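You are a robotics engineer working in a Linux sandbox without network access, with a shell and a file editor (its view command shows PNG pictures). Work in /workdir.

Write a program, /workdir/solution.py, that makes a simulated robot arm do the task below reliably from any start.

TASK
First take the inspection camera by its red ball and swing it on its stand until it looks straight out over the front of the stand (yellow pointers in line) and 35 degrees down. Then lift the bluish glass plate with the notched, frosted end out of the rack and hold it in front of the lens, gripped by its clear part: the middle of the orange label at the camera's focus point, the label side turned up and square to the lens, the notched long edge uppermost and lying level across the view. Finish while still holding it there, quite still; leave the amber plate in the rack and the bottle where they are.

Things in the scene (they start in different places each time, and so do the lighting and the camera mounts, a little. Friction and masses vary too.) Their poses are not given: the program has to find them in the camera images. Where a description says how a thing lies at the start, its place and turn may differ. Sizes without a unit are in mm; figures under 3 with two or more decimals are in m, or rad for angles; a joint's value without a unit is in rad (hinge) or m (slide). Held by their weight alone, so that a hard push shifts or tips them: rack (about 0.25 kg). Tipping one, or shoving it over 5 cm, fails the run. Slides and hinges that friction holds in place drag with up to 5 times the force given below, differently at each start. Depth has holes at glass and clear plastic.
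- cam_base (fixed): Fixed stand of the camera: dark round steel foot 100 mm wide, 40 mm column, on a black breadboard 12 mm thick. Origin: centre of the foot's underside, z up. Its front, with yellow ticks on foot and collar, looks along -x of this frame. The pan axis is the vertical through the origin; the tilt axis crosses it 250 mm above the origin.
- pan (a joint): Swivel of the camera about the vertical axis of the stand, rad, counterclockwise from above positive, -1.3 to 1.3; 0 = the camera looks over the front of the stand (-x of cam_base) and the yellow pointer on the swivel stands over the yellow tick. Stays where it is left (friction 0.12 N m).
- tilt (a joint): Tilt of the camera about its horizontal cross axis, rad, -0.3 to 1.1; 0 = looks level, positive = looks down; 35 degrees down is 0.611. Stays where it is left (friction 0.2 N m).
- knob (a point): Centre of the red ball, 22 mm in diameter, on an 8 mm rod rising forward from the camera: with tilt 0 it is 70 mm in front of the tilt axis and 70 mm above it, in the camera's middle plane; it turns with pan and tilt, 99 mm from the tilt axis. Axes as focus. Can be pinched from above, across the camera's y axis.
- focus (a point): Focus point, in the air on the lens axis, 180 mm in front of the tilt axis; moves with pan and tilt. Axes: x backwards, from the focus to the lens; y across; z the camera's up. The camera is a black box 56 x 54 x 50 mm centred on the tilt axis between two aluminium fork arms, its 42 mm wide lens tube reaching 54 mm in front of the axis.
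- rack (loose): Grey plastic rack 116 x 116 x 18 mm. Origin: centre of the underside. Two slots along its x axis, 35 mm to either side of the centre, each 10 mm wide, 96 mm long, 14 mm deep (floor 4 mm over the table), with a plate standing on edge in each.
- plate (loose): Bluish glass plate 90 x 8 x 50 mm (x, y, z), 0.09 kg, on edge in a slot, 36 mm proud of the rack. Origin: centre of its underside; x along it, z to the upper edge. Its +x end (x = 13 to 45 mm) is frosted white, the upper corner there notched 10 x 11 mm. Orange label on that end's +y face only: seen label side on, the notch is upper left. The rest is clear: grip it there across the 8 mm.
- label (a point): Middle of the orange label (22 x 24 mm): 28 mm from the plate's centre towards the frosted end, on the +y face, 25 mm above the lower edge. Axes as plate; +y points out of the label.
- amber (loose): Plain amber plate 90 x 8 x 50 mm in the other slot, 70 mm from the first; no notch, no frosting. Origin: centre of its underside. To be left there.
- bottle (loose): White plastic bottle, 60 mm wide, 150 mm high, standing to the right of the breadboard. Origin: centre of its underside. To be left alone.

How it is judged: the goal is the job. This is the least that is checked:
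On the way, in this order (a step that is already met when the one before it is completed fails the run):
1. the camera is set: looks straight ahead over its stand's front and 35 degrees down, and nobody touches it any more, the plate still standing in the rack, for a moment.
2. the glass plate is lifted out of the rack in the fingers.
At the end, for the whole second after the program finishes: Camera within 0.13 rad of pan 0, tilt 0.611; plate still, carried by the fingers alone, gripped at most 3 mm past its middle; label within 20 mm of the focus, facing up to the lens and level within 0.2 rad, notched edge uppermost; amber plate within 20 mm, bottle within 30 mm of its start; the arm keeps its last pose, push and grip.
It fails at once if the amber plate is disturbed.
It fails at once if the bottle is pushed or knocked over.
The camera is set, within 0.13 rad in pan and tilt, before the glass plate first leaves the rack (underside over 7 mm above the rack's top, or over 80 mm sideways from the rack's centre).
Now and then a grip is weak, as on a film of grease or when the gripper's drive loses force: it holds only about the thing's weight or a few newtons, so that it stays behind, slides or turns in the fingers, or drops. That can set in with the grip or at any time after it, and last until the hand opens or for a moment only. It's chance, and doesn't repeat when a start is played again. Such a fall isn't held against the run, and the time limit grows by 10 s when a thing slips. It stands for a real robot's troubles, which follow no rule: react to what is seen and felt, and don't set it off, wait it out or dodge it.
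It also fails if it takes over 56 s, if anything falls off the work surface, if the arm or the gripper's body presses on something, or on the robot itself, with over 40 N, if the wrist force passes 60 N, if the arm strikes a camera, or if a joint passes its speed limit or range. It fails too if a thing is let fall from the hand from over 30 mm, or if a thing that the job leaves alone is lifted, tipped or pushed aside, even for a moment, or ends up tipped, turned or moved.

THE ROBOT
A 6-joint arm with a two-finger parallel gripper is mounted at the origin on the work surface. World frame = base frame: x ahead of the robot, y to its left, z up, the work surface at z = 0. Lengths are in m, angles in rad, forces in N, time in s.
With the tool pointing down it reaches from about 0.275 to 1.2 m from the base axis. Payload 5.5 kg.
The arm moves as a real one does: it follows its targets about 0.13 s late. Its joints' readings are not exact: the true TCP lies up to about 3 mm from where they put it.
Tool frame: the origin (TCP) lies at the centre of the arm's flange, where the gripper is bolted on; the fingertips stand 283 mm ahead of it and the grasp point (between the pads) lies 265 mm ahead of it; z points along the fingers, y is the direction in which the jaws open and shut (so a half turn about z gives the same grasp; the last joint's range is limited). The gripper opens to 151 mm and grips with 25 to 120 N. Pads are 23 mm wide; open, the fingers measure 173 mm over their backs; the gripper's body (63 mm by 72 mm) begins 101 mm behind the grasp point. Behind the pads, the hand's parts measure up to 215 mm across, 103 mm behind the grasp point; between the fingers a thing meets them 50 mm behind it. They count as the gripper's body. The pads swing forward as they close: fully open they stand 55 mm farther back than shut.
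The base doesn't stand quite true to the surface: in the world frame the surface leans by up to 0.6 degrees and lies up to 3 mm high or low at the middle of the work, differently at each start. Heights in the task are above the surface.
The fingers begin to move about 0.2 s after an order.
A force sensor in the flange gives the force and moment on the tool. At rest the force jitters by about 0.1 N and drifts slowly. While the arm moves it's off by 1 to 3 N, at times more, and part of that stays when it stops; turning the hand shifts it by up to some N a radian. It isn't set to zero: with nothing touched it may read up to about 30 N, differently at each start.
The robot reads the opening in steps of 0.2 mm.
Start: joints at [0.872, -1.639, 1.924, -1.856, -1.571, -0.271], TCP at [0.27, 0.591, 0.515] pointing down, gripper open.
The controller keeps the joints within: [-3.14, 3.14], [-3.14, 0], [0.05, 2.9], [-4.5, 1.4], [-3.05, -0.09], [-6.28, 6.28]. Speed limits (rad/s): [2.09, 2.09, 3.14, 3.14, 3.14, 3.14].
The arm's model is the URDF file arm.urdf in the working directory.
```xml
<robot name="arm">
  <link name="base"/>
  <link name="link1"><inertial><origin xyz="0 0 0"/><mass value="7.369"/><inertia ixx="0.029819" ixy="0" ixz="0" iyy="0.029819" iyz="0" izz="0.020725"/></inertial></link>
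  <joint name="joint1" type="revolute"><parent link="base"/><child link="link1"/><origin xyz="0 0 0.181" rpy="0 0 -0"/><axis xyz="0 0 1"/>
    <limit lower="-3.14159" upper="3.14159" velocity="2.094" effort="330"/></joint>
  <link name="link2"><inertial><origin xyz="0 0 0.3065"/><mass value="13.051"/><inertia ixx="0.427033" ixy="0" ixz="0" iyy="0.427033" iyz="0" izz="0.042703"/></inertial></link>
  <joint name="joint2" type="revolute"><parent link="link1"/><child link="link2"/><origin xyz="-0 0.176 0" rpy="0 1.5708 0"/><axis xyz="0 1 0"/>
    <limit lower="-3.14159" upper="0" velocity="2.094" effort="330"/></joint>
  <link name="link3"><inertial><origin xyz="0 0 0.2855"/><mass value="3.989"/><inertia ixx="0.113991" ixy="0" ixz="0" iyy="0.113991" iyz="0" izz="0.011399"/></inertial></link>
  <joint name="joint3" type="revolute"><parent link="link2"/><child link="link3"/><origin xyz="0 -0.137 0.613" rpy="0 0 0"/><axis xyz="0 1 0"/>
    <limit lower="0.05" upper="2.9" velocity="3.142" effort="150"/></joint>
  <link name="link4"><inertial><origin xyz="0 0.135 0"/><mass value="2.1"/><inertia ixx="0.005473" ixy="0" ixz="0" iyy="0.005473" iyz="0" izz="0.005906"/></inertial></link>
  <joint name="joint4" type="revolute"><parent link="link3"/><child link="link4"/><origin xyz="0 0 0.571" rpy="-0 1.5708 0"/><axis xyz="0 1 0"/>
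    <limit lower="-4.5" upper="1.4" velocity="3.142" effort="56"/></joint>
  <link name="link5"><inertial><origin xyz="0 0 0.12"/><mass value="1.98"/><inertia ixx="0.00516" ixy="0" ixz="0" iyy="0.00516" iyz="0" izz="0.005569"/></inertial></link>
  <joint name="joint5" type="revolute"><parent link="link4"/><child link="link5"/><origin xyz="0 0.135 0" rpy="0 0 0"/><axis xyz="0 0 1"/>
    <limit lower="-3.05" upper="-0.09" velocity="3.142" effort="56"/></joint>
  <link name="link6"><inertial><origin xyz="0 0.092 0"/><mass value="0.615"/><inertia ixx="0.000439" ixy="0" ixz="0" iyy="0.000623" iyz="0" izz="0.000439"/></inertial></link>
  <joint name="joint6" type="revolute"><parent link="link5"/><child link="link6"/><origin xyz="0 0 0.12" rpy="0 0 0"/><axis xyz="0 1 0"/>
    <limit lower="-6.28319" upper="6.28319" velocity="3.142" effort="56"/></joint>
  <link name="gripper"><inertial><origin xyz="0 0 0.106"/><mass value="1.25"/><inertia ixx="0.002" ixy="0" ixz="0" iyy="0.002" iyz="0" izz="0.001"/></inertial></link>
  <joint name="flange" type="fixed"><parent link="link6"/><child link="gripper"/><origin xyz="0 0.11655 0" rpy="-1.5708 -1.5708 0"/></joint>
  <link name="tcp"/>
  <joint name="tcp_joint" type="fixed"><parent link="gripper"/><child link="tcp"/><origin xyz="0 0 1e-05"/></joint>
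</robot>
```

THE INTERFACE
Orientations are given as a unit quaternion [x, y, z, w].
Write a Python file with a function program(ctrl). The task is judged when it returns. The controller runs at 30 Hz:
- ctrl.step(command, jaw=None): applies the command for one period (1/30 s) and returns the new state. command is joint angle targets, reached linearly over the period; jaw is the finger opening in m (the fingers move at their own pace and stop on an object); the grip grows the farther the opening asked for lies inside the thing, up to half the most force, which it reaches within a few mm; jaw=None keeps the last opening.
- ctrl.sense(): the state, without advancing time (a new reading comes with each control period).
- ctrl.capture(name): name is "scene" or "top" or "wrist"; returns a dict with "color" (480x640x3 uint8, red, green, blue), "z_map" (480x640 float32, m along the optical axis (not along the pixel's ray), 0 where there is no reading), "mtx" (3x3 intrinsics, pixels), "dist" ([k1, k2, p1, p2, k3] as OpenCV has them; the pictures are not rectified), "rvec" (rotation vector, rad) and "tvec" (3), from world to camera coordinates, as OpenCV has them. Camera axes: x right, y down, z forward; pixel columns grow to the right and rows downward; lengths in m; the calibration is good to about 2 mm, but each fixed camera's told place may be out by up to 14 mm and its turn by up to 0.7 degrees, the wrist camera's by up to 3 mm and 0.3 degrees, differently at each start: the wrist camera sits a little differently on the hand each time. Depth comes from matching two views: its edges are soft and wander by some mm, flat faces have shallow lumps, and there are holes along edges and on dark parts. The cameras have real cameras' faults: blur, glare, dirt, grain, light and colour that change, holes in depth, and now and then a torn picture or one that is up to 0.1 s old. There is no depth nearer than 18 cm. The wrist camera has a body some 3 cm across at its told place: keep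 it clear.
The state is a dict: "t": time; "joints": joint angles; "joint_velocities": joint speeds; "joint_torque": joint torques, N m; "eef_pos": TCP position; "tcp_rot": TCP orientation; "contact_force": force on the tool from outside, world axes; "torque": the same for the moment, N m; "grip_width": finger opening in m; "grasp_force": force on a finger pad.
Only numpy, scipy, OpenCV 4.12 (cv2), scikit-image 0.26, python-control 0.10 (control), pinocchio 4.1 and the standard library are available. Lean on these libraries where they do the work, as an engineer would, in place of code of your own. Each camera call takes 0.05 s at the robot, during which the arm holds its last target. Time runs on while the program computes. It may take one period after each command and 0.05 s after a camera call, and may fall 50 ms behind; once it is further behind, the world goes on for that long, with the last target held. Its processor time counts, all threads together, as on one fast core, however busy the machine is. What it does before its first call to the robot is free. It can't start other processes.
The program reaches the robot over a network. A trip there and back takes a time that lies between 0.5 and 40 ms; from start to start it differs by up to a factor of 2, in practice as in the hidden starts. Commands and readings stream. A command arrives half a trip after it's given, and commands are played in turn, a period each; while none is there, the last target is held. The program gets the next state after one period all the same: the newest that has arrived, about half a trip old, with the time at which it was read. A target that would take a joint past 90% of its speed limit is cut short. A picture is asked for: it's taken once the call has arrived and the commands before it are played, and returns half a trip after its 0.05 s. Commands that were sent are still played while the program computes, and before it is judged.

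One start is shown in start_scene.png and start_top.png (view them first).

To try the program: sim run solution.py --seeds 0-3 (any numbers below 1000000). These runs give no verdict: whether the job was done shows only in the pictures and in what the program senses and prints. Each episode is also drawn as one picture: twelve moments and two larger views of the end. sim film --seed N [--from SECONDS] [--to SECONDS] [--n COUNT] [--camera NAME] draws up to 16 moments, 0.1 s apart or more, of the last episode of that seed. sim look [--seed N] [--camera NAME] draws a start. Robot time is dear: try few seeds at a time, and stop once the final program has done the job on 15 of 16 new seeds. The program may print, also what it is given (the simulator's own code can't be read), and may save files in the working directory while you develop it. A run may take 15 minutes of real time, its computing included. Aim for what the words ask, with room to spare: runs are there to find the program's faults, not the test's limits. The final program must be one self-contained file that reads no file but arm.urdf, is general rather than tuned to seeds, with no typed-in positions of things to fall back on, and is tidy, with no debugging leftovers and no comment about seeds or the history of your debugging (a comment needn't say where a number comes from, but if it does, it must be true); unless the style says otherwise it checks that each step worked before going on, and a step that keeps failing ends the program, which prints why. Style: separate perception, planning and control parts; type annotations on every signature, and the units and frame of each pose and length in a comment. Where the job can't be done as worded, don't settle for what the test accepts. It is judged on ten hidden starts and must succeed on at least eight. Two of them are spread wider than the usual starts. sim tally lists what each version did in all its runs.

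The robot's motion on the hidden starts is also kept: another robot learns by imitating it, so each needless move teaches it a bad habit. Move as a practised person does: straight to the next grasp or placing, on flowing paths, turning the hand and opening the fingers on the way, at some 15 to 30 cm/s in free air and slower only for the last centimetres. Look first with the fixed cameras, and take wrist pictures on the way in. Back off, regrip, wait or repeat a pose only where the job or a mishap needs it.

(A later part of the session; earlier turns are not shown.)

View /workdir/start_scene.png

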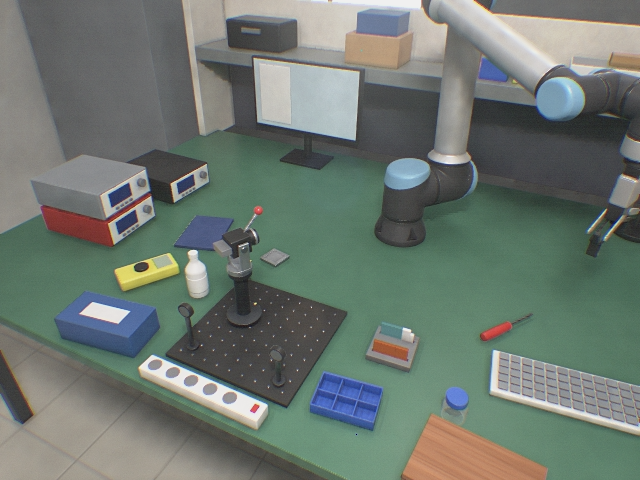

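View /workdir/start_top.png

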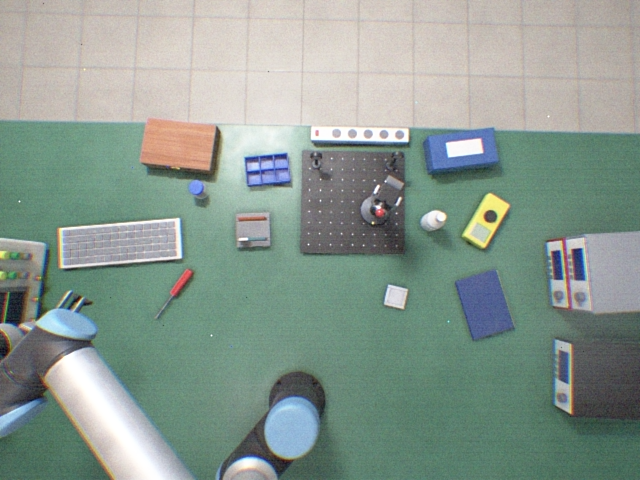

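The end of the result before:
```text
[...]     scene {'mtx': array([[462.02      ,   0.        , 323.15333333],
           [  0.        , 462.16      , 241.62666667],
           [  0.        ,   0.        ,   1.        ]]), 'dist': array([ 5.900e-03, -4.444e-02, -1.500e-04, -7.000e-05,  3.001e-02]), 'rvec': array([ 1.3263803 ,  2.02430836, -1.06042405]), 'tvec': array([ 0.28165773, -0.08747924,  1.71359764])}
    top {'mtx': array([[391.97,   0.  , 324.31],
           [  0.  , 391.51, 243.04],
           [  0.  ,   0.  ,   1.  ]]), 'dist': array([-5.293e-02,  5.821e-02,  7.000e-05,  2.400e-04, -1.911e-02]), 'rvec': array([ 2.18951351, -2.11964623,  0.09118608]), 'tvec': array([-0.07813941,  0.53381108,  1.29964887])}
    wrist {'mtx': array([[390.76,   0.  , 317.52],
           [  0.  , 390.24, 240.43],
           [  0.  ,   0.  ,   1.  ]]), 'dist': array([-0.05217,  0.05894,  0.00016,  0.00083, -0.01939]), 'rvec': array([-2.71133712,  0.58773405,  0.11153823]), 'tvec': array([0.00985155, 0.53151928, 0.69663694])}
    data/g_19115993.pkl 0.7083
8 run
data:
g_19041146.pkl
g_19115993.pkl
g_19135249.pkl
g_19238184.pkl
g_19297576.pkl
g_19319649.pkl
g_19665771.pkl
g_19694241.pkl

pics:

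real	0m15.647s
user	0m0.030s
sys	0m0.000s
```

```bash
cd /workdir; i=0; for f in 19319649 19041146 19694241 19297576 19238184 19135249 19665771 19115993; do mv data/g_$f.pkl data/s$i.pkl; i=$((i+1)); done
cat > v1.py <<'E'
import pickle,cv2,numpy as np
for cam,(x0,y0,x1,y1) in dict(top=(200,120,460,290),scene=(160,180,460,410)).items():
    ims=[]
    for i in range(8):
        d=pickle.load(open(f'data/s{i}.pkl','rb'))
        ims.append(cv2.resize(d[cam][0]['color'][y0:y1,x0:x1,::-1],None,fx=3,fy=3,interpolation=cv2.INTER_CUBIC))
    for k in range(2):
        cv2.imwrite(f'pics/{cam}{k}.png',np.vstack([np.hstack(ims[4*k+2*j:4*k+2*j+2]) for j in range(2)]))
d=pickle.load(open(f'data/s0.pkl','rb'))
def dz(z,a,b): return cv2.applyColorMap((np.clip((z-a)/(b-a),0,1)*255).astype(np.uint8),cv2.COLORMAP_TURBO)
cv2.imwrite('pics/w.png',np.vstack([np.hstack([d['wrist'][0]['color'][...,::-1],dz(d['wrist'][0]['z_map'],0,.8)]),np.hstack([dz(d['top'][0]['z_map'],.9,1.5),dz(d['scene'][0]['z_map'],.7,1.8)])]))
E
python3 v1.py
```

View /workdir/pics/top0.png

View /workdir/pics/top1.png

View /workdir/pics/scene0.png

View /workdir/pics/scene1.png

View /workdir/pics/w.png

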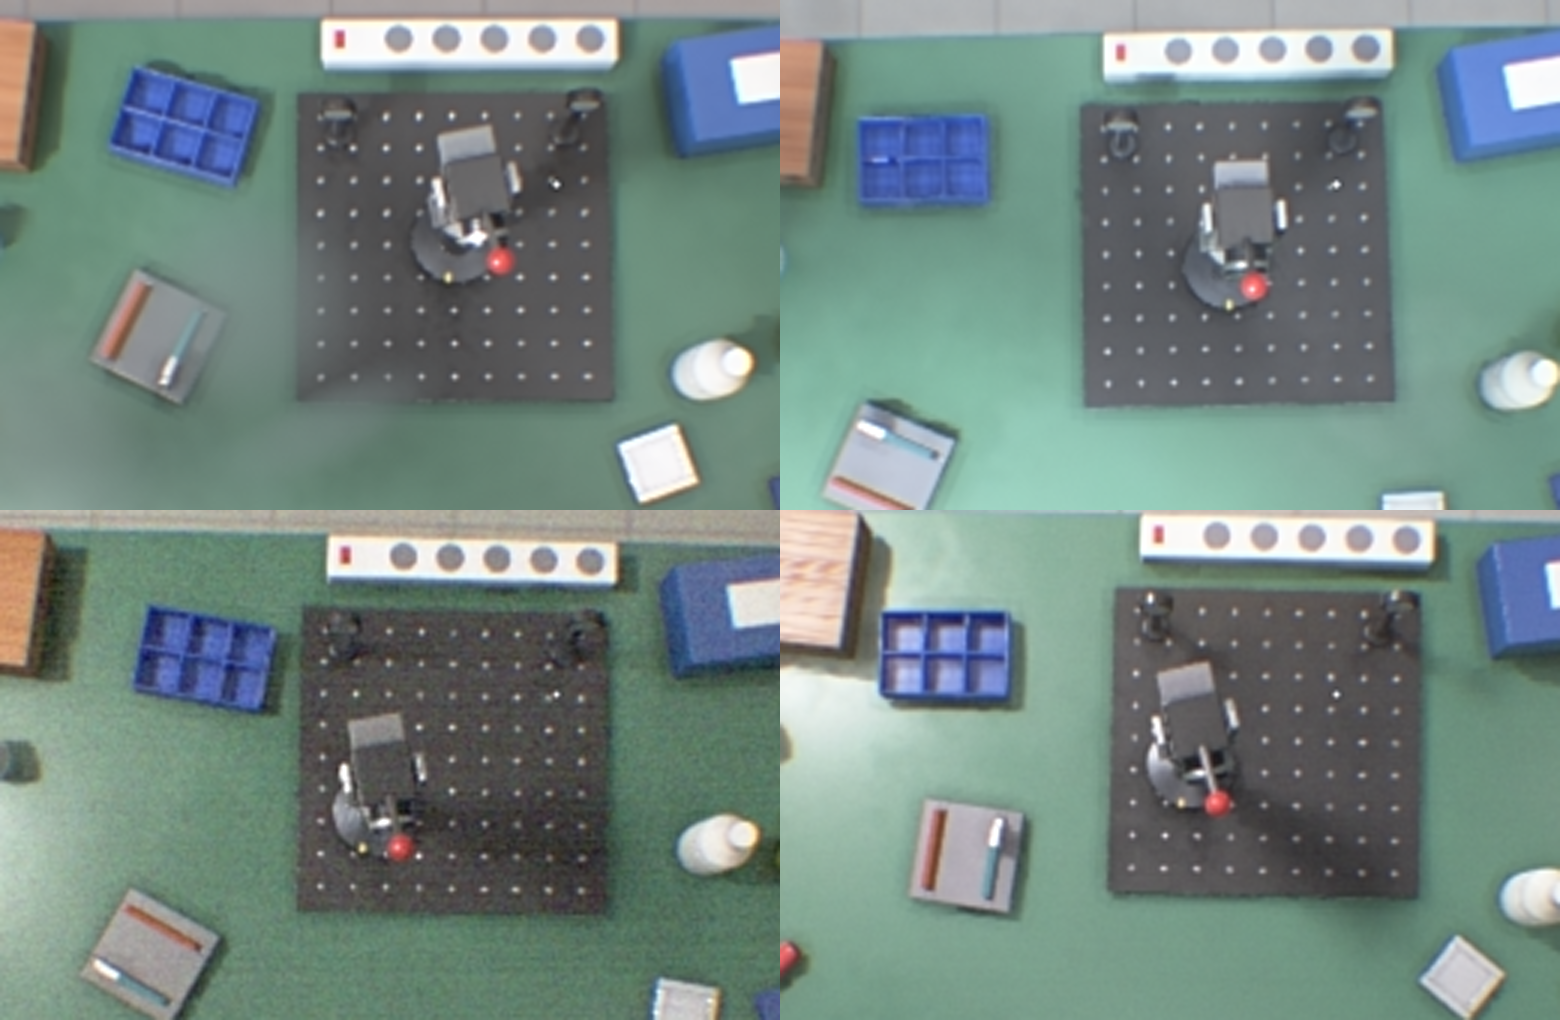

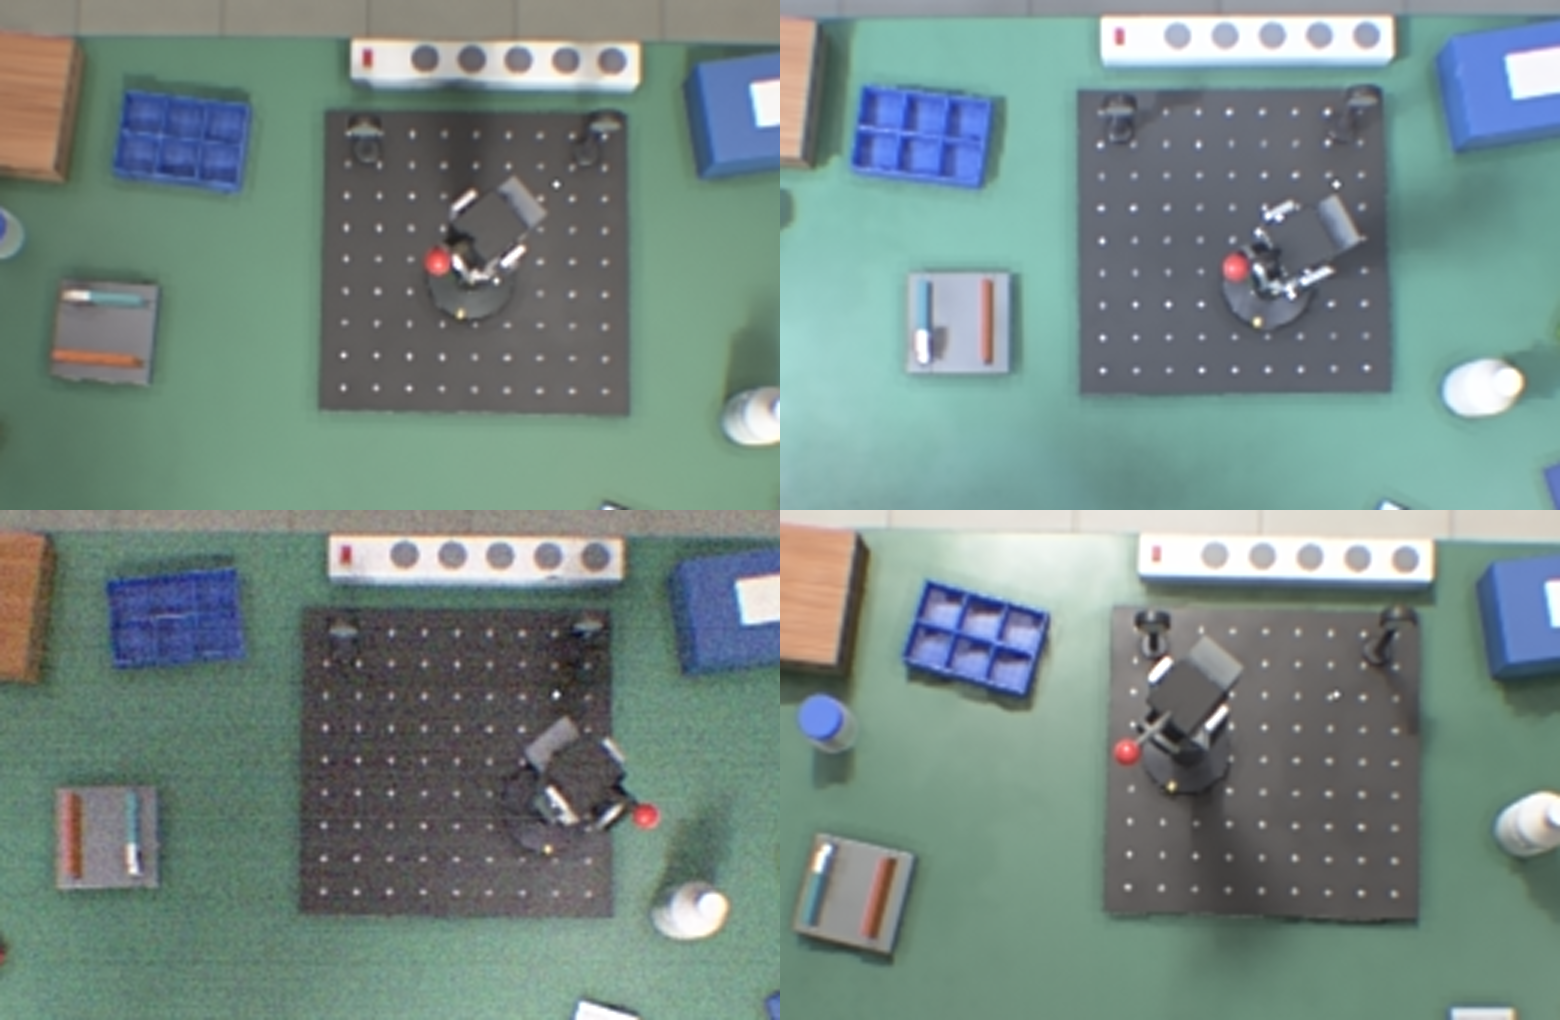

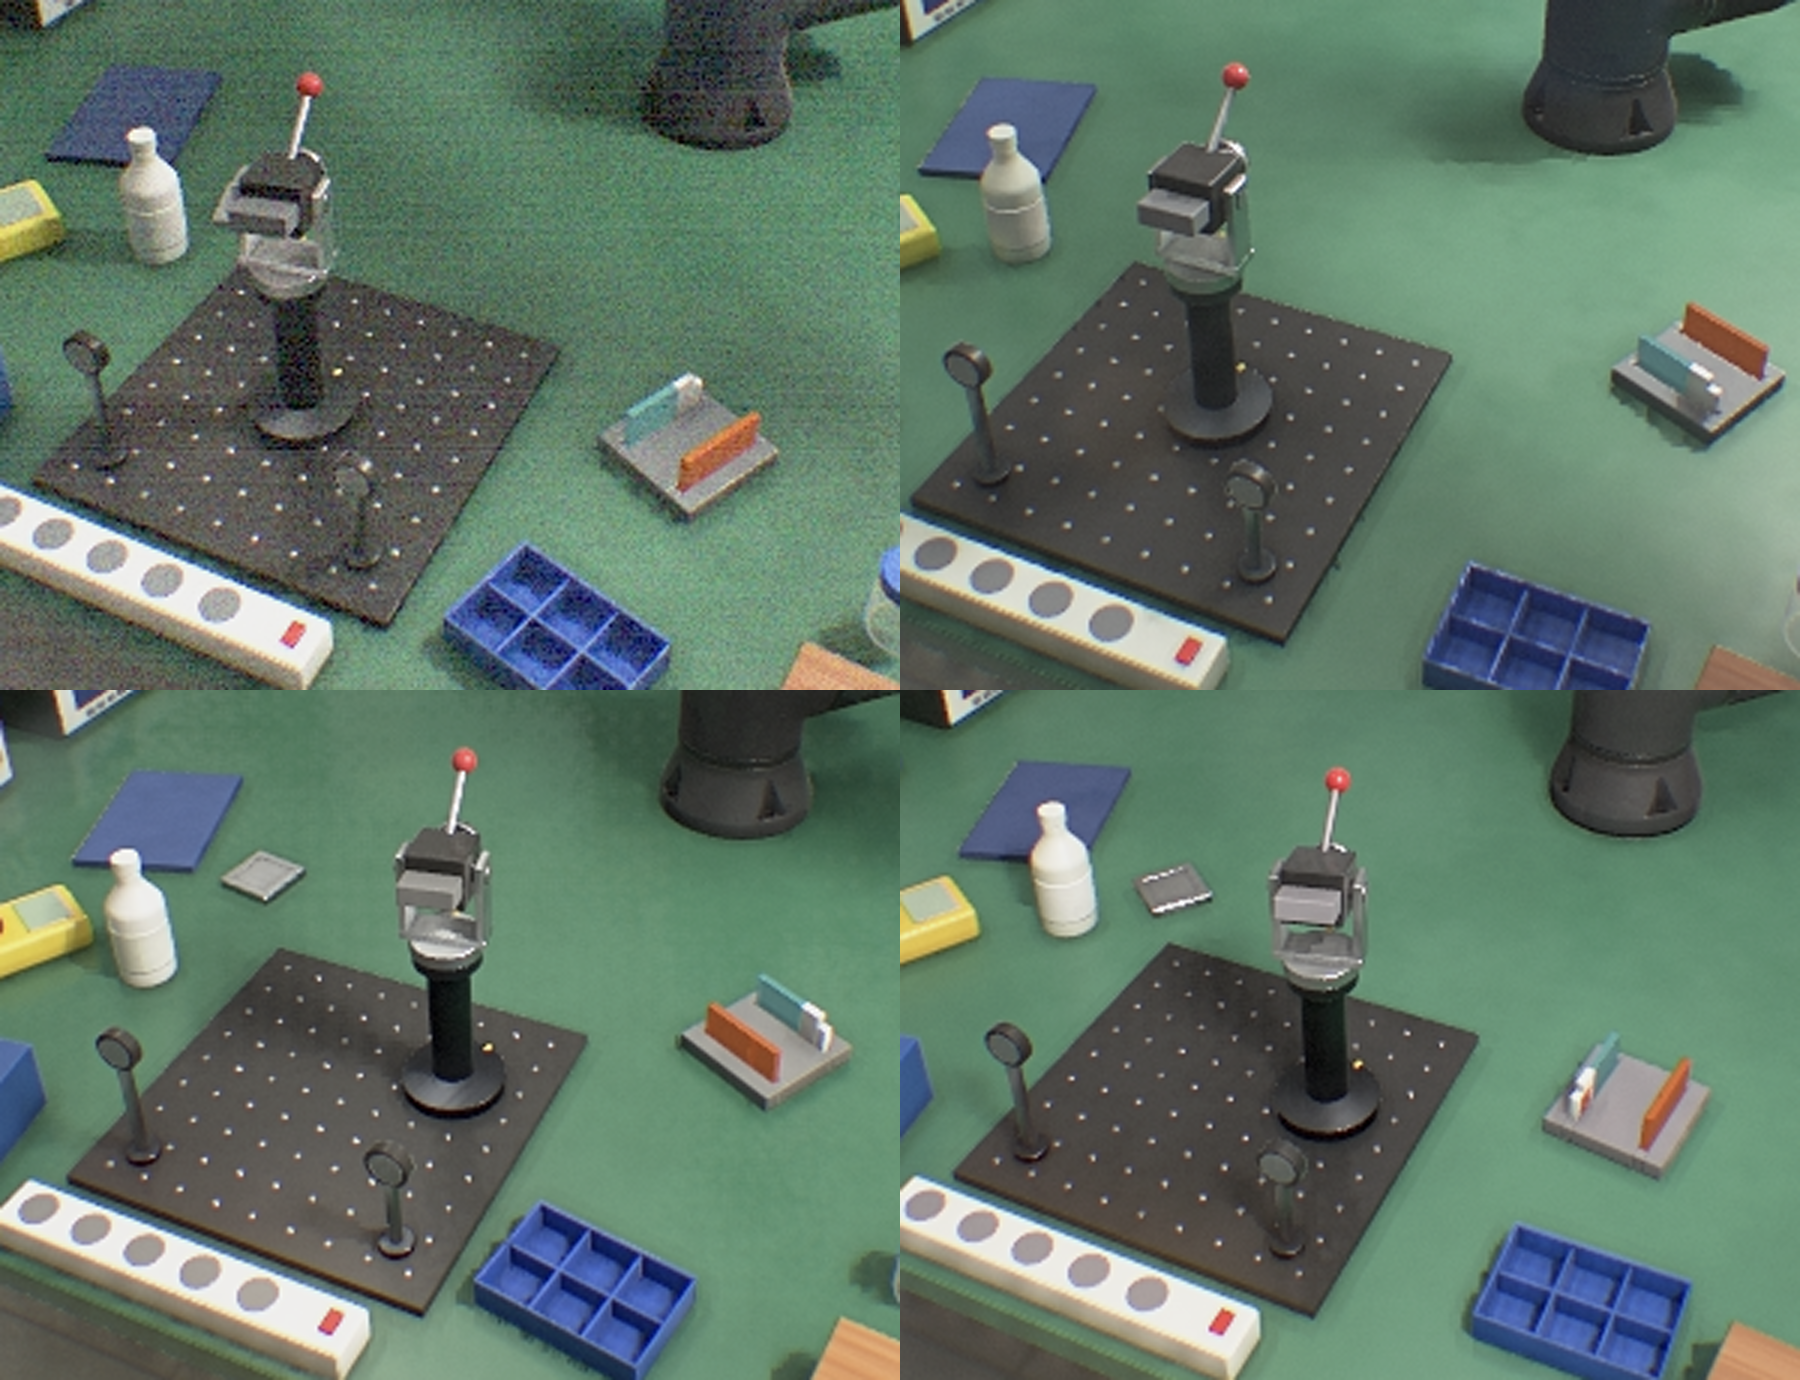

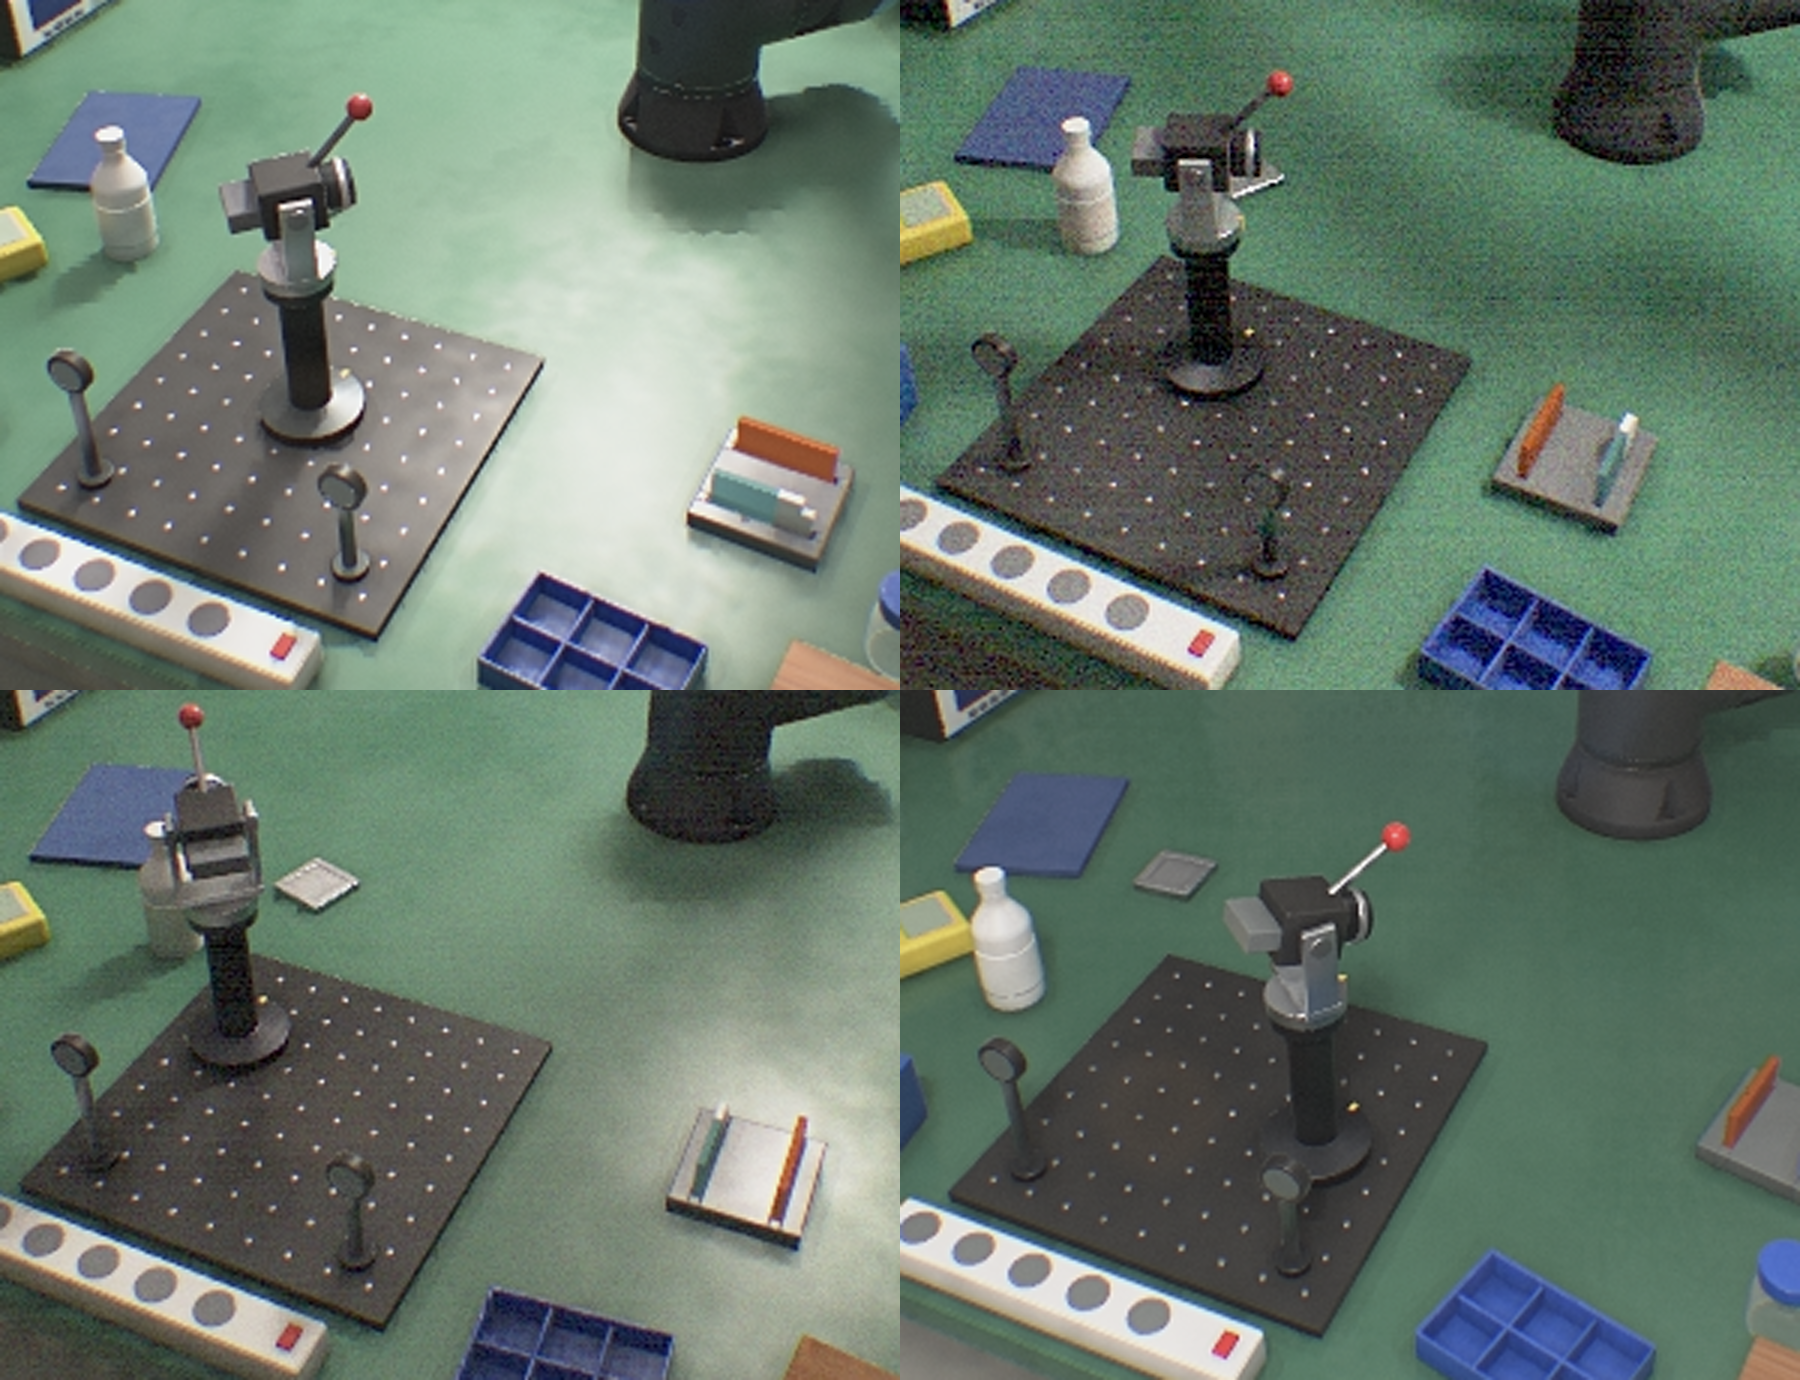

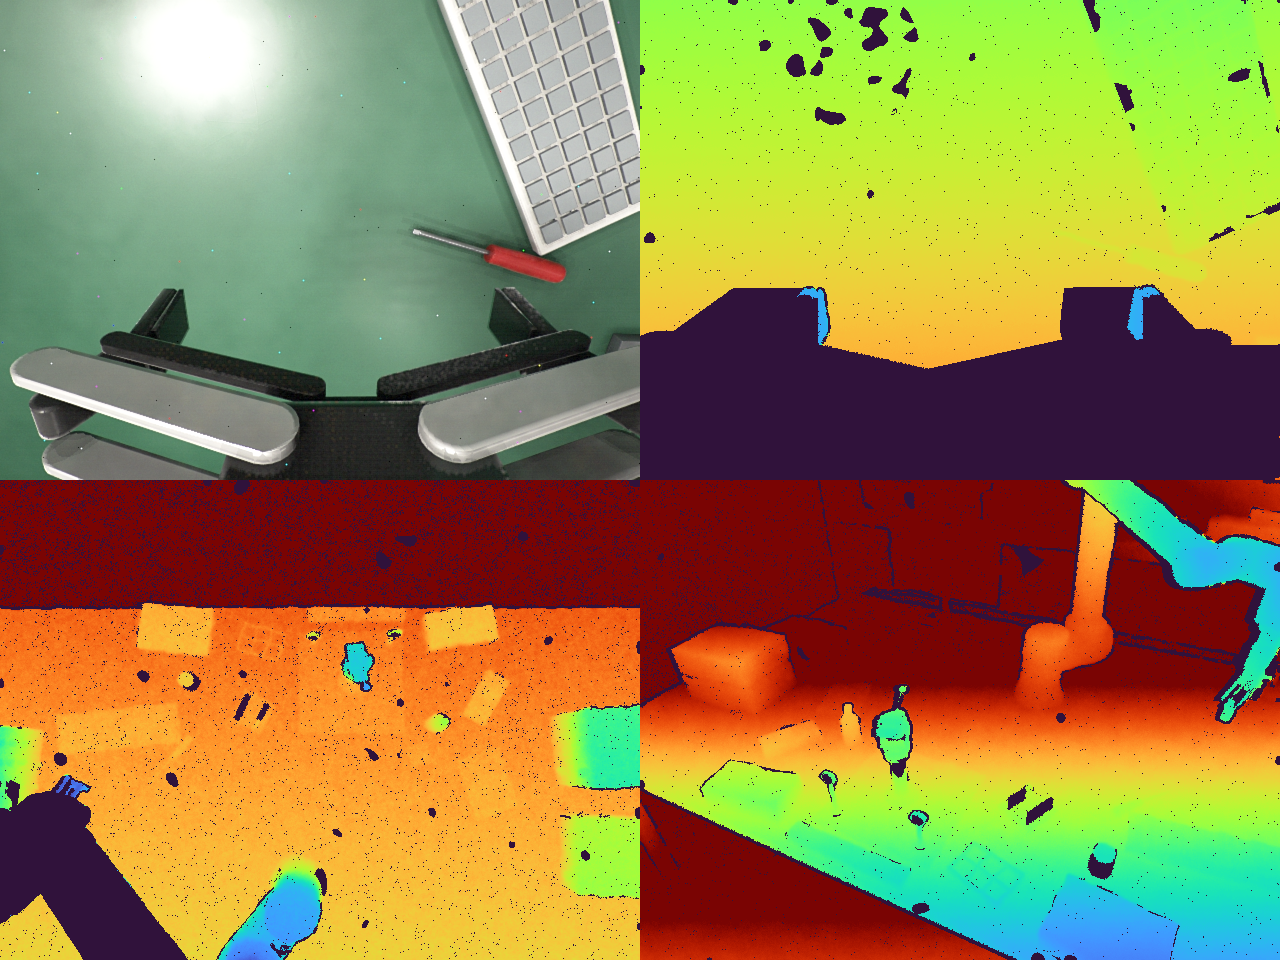

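```bash
cd /workdir; cat > v2.py <<'E'
import pickle,cv2,numpy as np
from scipy.spatial.transform import Rotation as R
np.set_printoptions(precision=4,suppress=True)
def cloud(c):
    u,v=np.meshgrid(np.arange(640.),np.arange(480.))
    n=cv2.undistortPoints(np.stack([u,v],-1).reshape(-1,1,2),c['mtx'],c['dist']).reshape(480,640,2)
    P=np.dstack([n,np.ones((480,640))])*c['z_map'][...,None]
    Rm=cv2.Rodrigues(c['rvec'])[0]
    return (P-c['tvec'])@Rm
for i in range(8):
    d=pickle.load(open(f'data/s{i}.pkl','rb'))
    s=d['s'];Rt=R.from_quat(s['tcp_rot']).as_matrix()
    if i<2:
      for n in('top','scene','wrist'):
        c=d[n][0];Rm=cv2.Rodrigues(c['rvec'])[0];C=-Rm.T@c['tvec'];print(n,C)
      print(Rt.T@(C-s['eef_pos']),'\n',Rt.T@Rm.T,'\n',Rt)
    for n in('top','scene'):
        c=d[n][0];P=cloud(c);im=cv2.GaussianBlur(c['color'].astype(np.float32),(0,0),.8)
        m=(im[...,0]>1.7*im[...,1])&(im[...,0]>1.6*im[...,2])&(P[...,2]>.25)&(P[...,2]<.4)&(c['z_map']>0)&(P[...,0]>.3)
        t=(c['z_map']>0)&(abs(P[...,2])<.04)&(P[...,0]>.2)&(P[...,0]<.45)&(abs(P[...,1])<.4)
        A=np.c_[P[t][:,:2]-[.5,0],np.ones(t.sum())];co=np.linalg.lstsq(A,P[t][:,2])[0]
        print(i,n,m.sum(),np.median(P[m],0),'plane',co,np.std(A@co-P[t][:,2]))
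d=pickle.load(open(f'data/s1.pkl','rb'))
H=np.full((500,600),-.1)
for n in('top','scene'):
    c=d[n][0];P=cloud(c)[c['z_map']>0]
    r=((1.2-P[:,0])/.005).astype(int);k=((1.5-P[:,1])/.005).astype(int);ok=(r>=0)&(r<500)&(k>=0)&(k<600)
    np.maximum.at(H,(r[ok],k[ok]),P[ok,2])
im=cv2.applyColorMap((np.clip((H+.1)/.8,0,1)*255).astype(np.uint8),cv2.COLORMAP_TURBO)
im=cv2.resize(im,None,fx=2,fy=2,interpolation=0)
for x in np.arange(-1,1.2,.2): cv2.putText(im,'%.1f -'%x,(0,int((1.2-x)/.0025)+4),0,.4,(255,255,255))
cv2.imwrite('pics/h.png',im)
E
python3 v2.py
```

View /workdir/pics/h.png

```text
top [ 0.4328 -0.0906  1.3488]
scene [1.4496 0.3523 0.9576]
wrist [0.3014 0.6859 0.4545]
[ 0.0991 -0.0103  0.0606] 
 [[ 0.0008 -0.931  -0.365 ]
 [ 1.      0.0008  0.    ]
 [ 0.0003 -0.365   0.931 ]] 
 [[ 0.4148  0.9099 -0.    ]
 [ 0.9099 -0.4148 -0.    ]
 [-0.     -0.     -1.    ]]
0 top 30 [ 0.6123 -0.1981  0.3329] plane [-0.0001  0.0072  0.013 ] 0.00459716542894365
0 scene 31 [ 0.599  -0.1998  0.3325] plane [-0.0151  0.0148  0.0147] 0.0031817343386229386
top [ 0.4164 -0.0687  1.3616]
scene [1.4632 0.339  0.8985]
wrist [0.3014 0.6859 0.4545]
[ 0.0991 -0.0103  0.0607] 
 [[ 0.0008 -0.931  -0.3651]
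 [ 1.      0.0009  0.    ]
 [ 0.0003 -0.3651  0.931 ]] 
 [[ 0.4149  0.9099 -0.    ]
 [ 0.9099 -0.4149  0.    ]
 [ 0.     -0.     -1.    ]]
1 top 23 [ 0.5807 -0.1541  0.3274] plane [0.0019 0.0113 0.0008] 0.005624731516725832
1 scene 28 [ 0.6034 -0.1679  0.3186] plane [ 0.0055  0.0081 -0.007 ] 0.004254166776011138
2 top 41 [ 0.5477 -0.1051  0.3388] plane [0.0179 0.0105 0.0143] 0.005354586493653528
2 scene 19 [ 0.5329 -0.1009  0.309 ] plane [ 0.0141  0.0228 -0.0074] 0.005324250971358789
3 top 32 [ 0.5642 -0.1219  0.3254] plane [ 0.0079 -0.0053  0.0041] 0.005074363747677339
3 scene 33 [ 0.5756 -0.114   0.3113] plane [ 0.0206  0.0015 -0.0036] 0.004097971511339277
4 top 39 [ 0.61   -0.1231  0.3263] plane [-0.0097 -0.0018 -0.0083] 0.005212114304425216
4 scene 24 [ 0.6157 -0.1245  0.3477] plane [-0.003   0.0004  0.0165] 0.003283028999288374
5 top 31 [ 0.593  -0.1585  0.3232] plane [-0.0011  0.0076 -0.0116] 0.004958473360886132
5 scene 27 [ 0.6009 -0.166   0.3339] plane [-0.0089  0.003   0.0063] 0.0036022425508425025
6 top 26 [ 0.5777 -0.3239  0.3475] plane [ 0.0016 -0.0065  0.0032] 0.005483284391179213
6 scene 17 [ 0.5948 -0.3257  0.344 ] plane [0.009  0.0041 0.0064] 0.004454014845954064
7 top 31 [ 0.6177 -0.0397  0.316 ] plane [ 0.0138  0.0078 -0.0043] 0.004543512356179018
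7 scene 44 [ 0.6183 -0.0279  0.3239] plane [0.0004 0.0124 0.0083] 0.0033698380041301697
```

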